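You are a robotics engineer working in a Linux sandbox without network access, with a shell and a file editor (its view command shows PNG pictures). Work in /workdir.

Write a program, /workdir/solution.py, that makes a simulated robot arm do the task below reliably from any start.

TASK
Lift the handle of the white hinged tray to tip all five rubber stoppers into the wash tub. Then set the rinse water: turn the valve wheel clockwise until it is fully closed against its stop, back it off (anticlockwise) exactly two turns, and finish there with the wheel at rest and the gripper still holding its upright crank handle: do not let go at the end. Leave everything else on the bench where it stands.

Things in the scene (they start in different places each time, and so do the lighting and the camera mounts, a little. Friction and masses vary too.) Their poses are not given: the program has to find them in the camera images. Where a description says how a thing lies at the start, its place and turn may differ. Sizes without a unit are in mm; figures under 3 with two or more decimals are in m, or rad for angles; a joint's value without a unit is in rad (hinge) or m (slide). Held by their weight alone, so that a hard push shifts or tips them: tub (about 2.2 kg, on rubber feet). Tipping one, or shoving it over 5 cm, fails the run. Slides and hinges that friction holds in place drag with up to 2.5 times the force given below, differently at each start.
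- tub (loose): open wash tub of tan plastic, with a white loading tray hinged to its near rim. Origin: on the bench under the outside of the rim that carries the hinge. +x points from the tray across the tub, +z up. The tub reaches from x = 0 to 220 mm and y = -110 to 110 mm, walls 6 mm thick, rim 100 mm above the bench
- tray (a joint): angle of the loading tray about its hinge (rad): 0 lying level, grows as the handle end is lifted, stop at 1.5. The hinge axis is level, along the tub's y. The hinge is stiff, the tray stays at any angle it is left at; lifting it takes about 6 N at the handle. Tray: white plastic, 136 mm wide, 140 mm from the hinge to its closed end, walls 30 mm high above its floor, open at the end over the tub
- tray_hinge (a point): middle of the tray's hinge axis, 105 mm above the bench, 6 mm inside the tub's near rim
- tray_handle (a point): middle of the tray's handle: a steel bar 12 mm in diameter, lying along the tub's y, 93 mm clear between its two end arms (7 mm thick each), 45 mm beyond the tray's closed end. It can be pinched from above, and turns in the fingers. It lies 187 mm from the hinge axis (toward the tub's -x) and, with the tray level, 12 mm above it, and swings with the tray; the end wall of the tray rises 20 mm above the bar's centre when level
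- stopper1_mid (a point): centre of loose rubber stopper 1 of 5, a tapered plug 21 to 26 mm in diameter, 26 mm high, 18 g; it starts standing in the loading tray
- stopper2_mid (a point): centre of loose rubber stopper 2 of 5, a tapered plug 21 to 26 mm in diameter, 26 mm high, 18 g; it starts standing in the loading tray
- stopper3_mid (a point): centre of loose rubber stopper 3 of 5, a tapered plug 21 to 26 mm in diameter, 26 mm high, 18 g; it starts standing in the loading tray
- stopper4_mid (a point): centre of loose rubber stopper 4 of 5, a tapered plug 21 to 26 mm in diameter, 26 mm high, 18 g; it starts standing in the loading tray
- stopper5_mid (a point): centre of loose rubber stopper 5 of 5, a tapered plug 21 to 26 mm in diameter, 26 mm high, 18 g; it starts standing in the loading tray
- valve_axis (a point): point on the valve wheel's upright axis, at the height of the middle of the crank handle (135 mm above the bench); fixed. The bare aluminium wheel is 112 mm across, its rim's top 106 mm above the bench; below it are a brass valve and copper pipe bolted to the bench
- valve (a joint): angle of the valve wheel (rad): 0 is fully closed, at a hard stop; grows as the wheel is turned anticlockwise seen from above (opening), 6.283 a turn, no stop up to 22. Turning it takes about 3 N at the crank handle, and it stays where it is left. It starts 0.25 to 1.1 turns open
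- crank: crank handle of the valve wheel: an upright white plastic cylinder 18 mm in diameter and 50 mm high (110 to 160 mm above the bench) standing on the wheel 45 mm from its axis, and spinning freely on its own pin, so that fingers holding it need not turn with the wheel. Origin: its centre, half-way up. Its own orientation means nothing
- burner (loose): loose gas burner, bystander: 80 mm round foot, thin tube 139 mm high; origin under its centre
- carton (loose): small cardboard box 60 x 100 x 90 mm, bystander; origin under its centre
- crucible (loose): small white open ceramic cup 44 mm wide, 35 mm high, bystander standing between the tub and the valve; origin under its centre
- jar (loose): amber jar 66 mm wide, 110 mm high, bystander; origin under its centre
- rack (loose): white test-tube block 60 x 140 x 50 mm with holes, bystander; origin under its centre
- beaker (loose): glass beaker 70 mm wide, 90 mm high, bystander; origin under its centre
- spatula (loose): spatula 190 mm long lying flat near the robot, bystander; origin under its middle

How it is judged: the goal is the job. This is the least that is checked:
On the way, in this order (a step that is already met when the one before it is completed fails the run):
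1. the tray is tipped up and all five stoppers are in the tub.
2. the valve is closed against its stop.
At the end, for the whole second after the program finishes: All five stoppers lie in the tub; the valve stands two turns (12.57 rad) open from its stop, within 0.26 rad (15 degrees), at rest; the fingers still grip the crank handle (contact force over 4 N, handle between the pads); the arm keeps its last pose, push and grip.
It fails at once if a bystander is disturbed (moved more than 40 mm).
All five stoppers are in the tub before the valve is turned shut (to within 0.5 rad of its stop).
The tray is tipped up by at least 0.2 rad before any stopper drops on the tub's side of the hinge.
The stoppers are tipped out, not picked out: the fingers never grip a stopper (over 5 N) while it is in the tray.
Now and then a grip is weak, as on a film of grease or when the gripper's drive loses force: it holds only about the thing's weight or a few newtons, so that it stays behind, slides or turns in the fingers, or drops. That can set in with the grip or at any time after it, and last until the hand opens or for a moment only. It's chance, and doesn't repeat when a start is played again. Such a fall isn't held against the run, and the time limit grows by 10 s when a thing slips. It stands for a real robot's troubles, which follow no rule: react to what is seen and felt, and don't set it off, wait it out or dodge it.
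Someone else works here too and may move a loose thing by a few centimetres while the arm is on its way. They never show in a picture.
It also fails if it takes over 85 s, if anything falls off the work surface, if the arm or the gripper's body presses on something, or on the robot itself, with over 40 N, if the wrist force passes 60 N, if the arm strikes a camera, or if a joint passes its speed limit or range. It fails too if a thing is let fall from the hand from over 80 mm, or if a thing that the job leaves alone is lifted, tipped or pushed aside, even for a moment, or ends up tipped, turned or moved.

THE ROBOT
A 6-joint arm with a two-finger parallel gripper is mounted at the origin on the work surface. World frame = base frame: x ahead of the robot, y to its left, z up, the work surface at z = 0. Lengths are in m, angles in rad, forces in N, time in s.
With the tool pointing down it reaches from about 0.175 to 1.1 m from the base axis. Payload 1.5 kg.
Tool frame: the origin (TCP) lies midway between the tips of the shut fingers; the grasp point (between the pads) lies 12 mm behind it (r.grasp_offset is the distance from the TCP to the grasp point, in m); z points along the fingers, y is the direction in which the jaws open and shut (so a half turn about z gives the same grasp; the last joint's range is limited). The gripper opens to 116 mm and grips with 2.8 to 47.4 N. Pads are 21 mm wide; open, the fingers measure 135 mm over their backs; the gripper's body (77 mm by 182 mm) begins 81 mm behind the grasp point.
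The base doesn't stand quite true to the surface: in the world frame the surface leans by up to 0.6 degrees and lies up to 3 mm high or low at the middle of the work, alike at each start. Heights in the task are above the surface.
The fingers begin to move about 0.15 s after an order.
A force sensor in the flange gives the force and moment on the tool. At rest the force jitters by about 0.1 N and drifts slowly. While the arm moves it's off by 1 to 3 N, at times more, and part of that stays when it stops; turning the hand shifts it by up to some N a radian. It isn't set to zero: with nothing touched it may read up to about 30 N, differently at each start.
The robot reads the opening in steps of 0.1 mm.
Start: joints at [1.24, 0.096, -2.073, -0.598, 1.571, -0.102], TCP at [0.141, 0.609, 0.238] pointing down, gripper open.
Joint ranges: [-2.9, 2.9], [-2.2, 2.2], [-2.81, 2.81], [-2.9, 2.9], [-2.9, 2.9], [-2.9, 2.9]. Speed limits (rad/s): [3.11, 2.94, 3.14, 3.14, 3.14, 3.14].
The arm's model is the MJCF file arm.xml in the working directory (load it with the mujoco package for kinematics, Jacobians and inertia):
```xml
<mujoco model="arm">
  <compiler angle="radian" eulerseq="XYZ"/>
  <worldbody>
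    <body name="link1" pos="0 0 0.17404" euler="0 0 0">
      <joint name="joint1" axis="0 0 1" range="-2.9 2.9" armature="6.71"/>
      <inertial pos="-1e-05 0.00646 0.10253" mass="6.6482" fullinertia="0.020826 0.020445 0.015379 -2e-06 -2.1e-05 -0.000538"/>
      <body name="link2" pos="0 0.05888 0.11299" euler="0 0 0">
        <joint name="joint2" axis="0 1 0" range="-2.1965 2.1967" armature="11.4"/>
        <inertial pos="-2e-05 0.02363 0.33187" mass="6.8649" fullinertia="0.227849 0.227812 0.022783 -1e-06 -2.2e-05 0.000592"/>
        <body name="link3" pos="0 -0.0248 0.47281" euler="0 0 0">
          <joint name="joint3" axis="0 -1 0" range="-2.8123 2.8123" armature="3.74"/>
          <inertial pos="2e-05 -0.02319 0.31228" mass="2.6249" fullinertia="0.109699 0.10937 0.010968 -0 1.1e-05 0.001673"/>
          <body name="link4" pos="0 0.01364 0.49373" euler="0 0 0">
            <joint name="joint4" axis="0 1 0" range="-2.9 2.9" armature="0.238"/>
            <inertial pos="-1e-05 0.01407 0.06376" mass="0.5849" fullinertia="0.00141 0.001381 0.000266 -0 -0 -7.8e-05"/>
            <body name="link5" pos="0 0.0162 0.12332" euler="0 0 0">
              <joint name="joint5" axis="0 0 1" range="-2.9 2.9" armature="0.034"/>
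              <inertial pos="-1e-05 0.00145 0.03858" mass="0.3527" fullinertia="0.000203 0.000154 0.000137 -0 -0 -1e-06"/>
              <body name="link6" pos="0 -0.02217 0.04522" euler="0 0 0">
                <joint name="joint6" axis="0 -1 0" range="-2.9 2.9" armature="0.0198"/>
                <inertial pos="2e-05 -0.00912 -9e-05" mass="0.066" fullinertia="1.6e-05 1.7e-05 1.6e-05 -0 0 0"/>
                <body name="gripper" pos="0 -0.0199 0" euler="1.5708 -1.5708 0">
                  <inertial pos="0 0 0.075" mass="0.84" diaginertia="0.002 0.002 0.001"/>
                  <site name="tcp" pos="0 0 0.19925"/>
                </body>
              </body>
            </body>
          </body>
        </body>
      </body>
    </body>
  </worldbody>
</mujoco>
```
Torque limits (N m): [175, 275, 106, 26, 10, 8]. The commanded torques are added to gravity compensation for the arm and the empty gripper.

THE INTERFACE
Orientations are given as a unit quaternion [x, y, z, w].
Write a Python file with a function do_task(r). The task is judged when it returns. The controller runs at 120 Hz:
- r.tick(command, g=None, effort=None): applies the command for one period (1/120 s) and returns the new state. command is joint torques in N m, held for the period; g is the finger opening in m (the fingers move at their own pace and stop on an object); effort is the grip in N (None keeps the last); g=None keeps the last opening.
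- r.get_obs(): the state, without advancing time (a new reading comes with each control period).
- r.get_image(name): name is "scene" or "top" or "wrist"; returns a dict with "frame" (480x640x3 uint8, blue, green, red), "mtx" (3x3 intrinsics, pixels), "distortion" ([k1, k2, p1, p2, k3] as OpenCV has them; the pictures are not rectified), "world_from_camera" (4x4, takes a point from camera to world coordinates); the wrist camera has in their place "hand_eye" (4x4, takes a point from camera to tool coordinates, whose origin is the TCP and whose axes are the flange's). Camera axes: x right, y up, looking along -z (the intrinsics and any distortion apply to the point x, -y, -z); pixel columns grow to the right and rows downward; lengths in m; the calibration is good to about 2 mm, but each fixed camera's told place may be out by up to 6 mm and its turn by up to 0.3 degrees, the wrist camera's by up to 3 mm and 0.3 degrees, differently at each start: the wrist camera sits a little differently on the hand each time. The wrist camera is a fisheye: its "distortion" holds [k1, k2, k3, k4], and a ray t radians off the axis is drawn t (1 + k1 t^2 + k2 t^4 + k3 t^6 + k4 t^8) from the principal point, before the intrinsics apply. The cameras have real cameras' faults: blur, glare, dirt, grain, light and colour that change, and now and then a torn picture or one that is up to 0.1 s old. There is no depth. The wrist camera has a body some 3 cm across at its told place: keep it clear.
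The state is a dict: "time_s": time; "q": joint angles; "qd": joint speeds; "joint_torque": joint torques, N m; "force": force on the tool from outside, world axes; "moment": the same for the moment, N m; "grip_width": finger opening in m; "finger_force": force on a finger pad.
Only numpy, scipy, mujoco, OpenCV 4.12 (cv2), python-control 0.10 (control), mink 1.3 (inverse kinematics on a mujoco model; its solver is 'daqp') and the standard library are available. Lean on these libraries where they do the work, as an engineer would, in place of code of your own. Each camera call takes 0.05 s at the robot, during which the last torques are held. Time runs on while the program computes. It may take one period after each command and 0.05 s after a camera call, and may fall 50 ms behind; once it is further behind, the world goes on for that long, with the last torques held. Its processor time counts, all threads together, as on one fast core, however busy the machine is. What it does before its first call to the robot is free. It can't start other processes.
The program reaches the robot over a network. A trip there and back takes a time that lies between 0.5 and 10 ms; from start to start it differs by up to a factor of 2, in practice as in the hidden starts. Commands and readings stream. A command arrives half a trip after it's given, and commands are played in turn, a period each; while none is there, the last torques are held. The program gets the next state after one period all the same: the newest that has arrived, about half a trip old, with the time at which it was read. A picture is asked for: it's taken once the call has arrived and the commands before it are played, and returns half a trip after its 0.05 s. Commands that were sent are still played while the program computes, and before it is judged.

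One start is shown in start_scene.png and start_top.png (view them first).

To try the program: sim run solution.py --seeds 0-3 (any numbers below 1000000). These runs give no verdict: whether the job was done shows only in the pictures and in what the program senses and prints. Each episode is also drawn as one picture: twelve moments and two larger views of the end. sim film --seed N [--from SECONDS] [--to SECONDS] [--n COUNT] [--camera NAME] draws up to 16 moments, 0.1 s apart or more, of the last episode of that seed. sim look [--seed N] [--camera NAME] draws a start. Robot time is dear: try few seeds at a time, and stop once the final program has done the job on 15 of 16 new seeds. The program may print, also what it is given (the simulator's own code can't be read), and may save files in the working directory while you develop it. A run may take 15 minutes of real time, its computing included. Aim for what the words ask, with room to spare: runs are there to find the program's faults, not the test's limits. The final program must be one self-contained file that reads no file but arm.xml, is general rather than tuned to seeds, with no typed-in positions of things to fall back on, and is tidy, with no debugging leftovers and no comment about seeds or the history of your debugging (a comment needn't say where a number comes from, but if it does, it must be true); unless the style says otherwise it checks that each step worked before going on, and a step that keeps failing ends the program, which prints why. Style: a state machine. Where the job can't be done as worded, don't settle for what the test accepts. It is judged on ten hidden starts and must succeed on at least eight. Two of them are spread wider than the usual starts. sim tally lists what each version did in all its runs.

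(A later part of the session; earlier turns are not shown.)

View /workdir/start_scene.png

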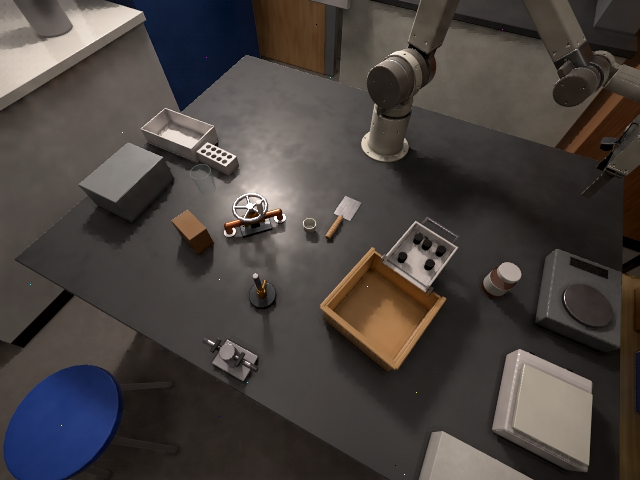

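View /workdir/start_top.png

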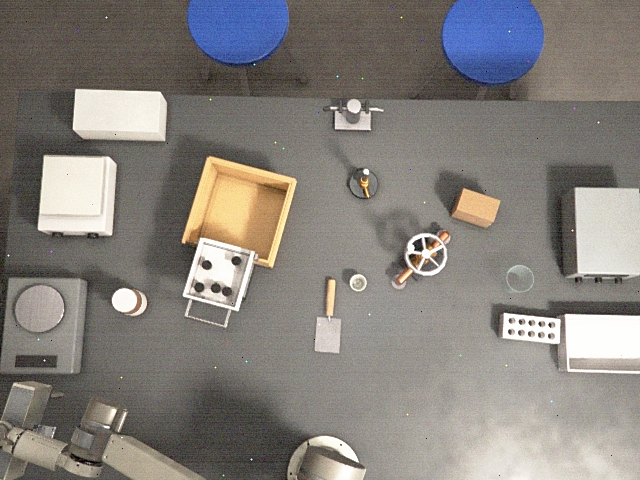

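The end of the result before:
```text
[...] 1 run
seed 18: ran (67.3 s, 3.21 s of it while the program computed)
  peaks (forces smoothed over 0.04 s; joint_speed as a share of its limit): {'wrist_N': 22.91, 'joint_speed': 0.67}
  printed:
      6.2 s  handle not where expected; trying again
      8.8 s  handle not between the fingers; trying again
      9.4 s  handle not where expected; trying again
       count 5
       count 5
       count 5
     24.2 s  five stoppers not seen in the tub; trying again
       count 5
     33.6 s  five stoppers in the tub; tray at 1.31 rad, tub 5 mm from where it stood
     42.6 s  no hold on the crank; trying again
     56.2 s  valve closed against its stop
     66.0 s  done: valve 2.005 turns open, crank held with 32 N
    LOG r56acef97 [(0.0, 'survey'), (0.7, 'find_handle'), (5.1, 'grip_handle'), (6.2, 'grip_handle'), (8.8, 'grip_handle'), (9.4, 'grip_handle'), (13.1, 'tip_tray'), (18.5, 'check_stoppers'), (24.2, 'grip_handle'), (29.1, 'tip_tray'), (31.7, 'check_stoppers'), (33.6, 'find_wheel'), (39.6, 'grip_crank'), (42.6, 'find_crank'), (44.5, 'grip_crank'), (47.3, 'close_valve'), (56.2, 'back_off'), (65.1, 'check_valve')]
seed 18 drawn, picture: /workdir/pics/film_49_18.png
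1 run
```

```bash
cd /workdir; python dev/show.py r56acef97; cp pics/p.png pics/p2.png; python dev/show.py r6e0d30b4; cp pics/p.png pics/p1.png;  python dev/show.py r64d8bd46
```

View /workdir/pics/p1.png

View /workdir/pics/p2.png

View /workdir/pics/w.png

```text
5.0917 find_handle [ 0.5624  0.2522  0.     -0.2196  0.    ] 1.16 [0.3858 0.2916 0.117 ]
6.1833 grip_handle [ 0.5619  0.2516  0.0082 -0.2124  0.    ] 1.06 [0.3849 0.2898 0.1252]
7.2 grip_handle [ 0.5617  0.2518  0.0082 -0.2075  0.    ] 0.83 [0.3846 0.2891 0.1252]
9.375 grip_handle [ 0.5618  0.2519  0.0082 -0.2062  0.    ] 0.81 [0.3846 0.2889 0.1252]
10.2417 grip_handle [ 0.5618  0.2519  0.0082 -0.2061  0.    ] 0.84 [0.3847 0.289  0.1252]
11.9667 grip_handle [ 0.5617  0.2519  0.0082 -0.2079  0.    ] 0.5 [0.3846 0.2892 0.1252]
21.6417 check_stoppers [ 0.5608  0.2521  0.0082 -0.2072  1.0136] 1.14 [0.4798 0.2691 0.2783]
22.7667 check_stoppers [ 0.5604  0.2523  0.0082 -0.2092  1.0196] 1.2 [0.4805 0.2693 0.2788]
24.1583 check_stoppers [ 0.5611  0.2519  0.0082 -0.2061  1.011 ] 1.01 [0.4797 0.269  0.2781]
26.05 grip_handle [ 0.5558  0.2517  0.0082 -0.2055  1.0352] 1.03 [0.4783 0.2679 0.2802]
27.8333 grip_handle [ 0.5579  0.2511  0.0082 -0.2016  1.0195] 0.99 [0.4778 0.2674 0.2788]
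33.625 check_stoppers [ 0.5609  0.2523  0.0082 -0.2107  1.3078] 1.09 [0.5306 0.2588 0.2969]
36.3583 find_wheel [ 0.6183 -0.2165 -0.0022  0.7422] 1.55 [ 1.76 -0.57 -0.33 -0.64 -0.1 ]
39.6333 find_wheel [ 0.6171 -0.2116 -0.0044  0.7318] 1.48 [ 1.41 -0.5  -1.22 -0.62 -0.77]
44.55 find_crank [ 0.6174 -0.2118 -0.0019  0.7353] 1.45 [ 1.4  -0.31 -1.02 -0.57 -0.74]
56.0583 close_valve [ 0.6167 -0.211  -0.0014  0.4716] 1.03 [-0.11 -0.88 -1.03 -0.72  0.35]
65.8417 check_valve [ 0.6167 -0.2111 -0.0012  0.5004] 1.01 [ 0.28 -0.85 -1.03 -0.78  0.59]
5.3917 find_handle [ 0.63    0.1738  0.     -0.205   0.    ] 1.25 [0.4528 0.2106 0.117 ]
6.575 grip_handle [ 0.6295  0.1762  0.0077 -0.2022  0.    ] 0.84 [0.4522 0.2126 0.1247]
8.2667 grip_handle [ 0.6294  0.1767  0.0077 -0.2007  0.    ] 0.52 [0.452  0.2128 0.1247]
13.3 grip_handle [ 0.629   0.176   0.0077 -0.2019  0.3232] 1.11 [0.4649 0.2096 0.1835]
15.125 grip_handle [ 0.6315  0.1756  0.0077 -0.1999  0.2966] 0.7 [0.4656 0.2092 0.1789]
23.0667 check_stoppers [ 0.6288  0.1767  0.0077 -0.208   1.006 ] 1.2 [0.5467 0.1941 0.2771]
25.925 find_wheel [ 0.4916 -0.2685 -0.0059  0.799 ] 1.41 [-0.62  0.07 -0.11  0.33 -0.52]
29.2083 find_wheel [ 0.4913 -0.2634 -0.0045  0.7778] 1.52 [-0.6  -0.49 -0.79  0.6  -0.56]
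34.5667 find_crank [ 0.4916 -0.2629 -0.004   0.4373] 1.53 [-0.95 -0.14  0.08  1.39 -0.42]
43.35 close_valve [ 0.4905 -0.2627 -0.0033  0.1993] 1.14 [ 0.22 -0.76 -1.03 -0.13 -0.94]
49.7417 find_crank [ 0.4911 -0.2635 -0.004   0.7946] 1.6 [-0.55 -0.54 -0.73 -0.16  1.52]
58.475 check_valve [ 0.4905 -0.2627 -0.0034  0.2017] 1.13 [ 0.31 -1.08 -1.02 -0.09  0.07]
5.475 find_handle [0.607  0.1331 0.     0.0616 0.    ] 1.43 [0.4264 0.122  0.117 ]
6.65 grip_handle [0.6058 0.1358 0.0076 0.0658 0.    ] 0.96 [0.4252 0.1239 0.1246]
8.3583 grip_handle [0.6053 0.1361 0.0076 0.0666 0.    ] 0.64 [0.4247 0.124  0.1246]
11.3917 grip_handle [0.6044 0.1353 0.0076 0.0584 0.0324] 1.01 [0.4242 0.1247 0.1306]
13.0333 grip_handle [0.6042 0.1355 0.0076 0.0612 0.0284] 0.7 [0.424  0.1245 0.1299]
19.5583 grip_handle [0.6019 0.1353 0.0076 0.064  0.65  ] 1.3 [0.4666 0.1266 0.2353]
21.3167 grip_handle [0.6038 0.1356 0.0076 0.0648 0.6325] 1.04 [0.4663 0.1267 0.2328]
27.4417 check_stoppers [0.6073 0.1365 0.0076 0.0652 0.9543] 1.44 [0.5151 0.1305 0.2721]
30.2417 find_wheel [ 0.638  -0.3174 -0.0012  0.0146] 1.84 [-1.15 -0.4  -0.39  1.28 -0.84]
33.5333 find_wheel [ 6.373e-01 -3.205e-01 -1.000e-04  5.290e-02] 1.74 [-1.25 -0.46 -0.59  1.02 -1.22]
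41.775 close_valve [ 0.6373 -0.3204  0.0024  0.2646] 1.27 [ 0.35 -0.62 -1.15  0.16  0.09]
51.5667 check_valve [ 0.6372 -0.3202  0.0016  0.3138] 1.25 [ 0.36 -0.22 -1.03 -0.16  0.19]
53.5667 find_crank [ 0.6368 -0.3203  0.0036  0.3362] 1.75 [ 1.46 -0.33 -0.68 -0.57 -1.09]
57.3583 check_valve [ 6.365e-01 -3.197e-01 -2.000e-04  2.799e-01] 1.26 [ 0.36 -0.59 -1.08  0.18 -0.17]
```

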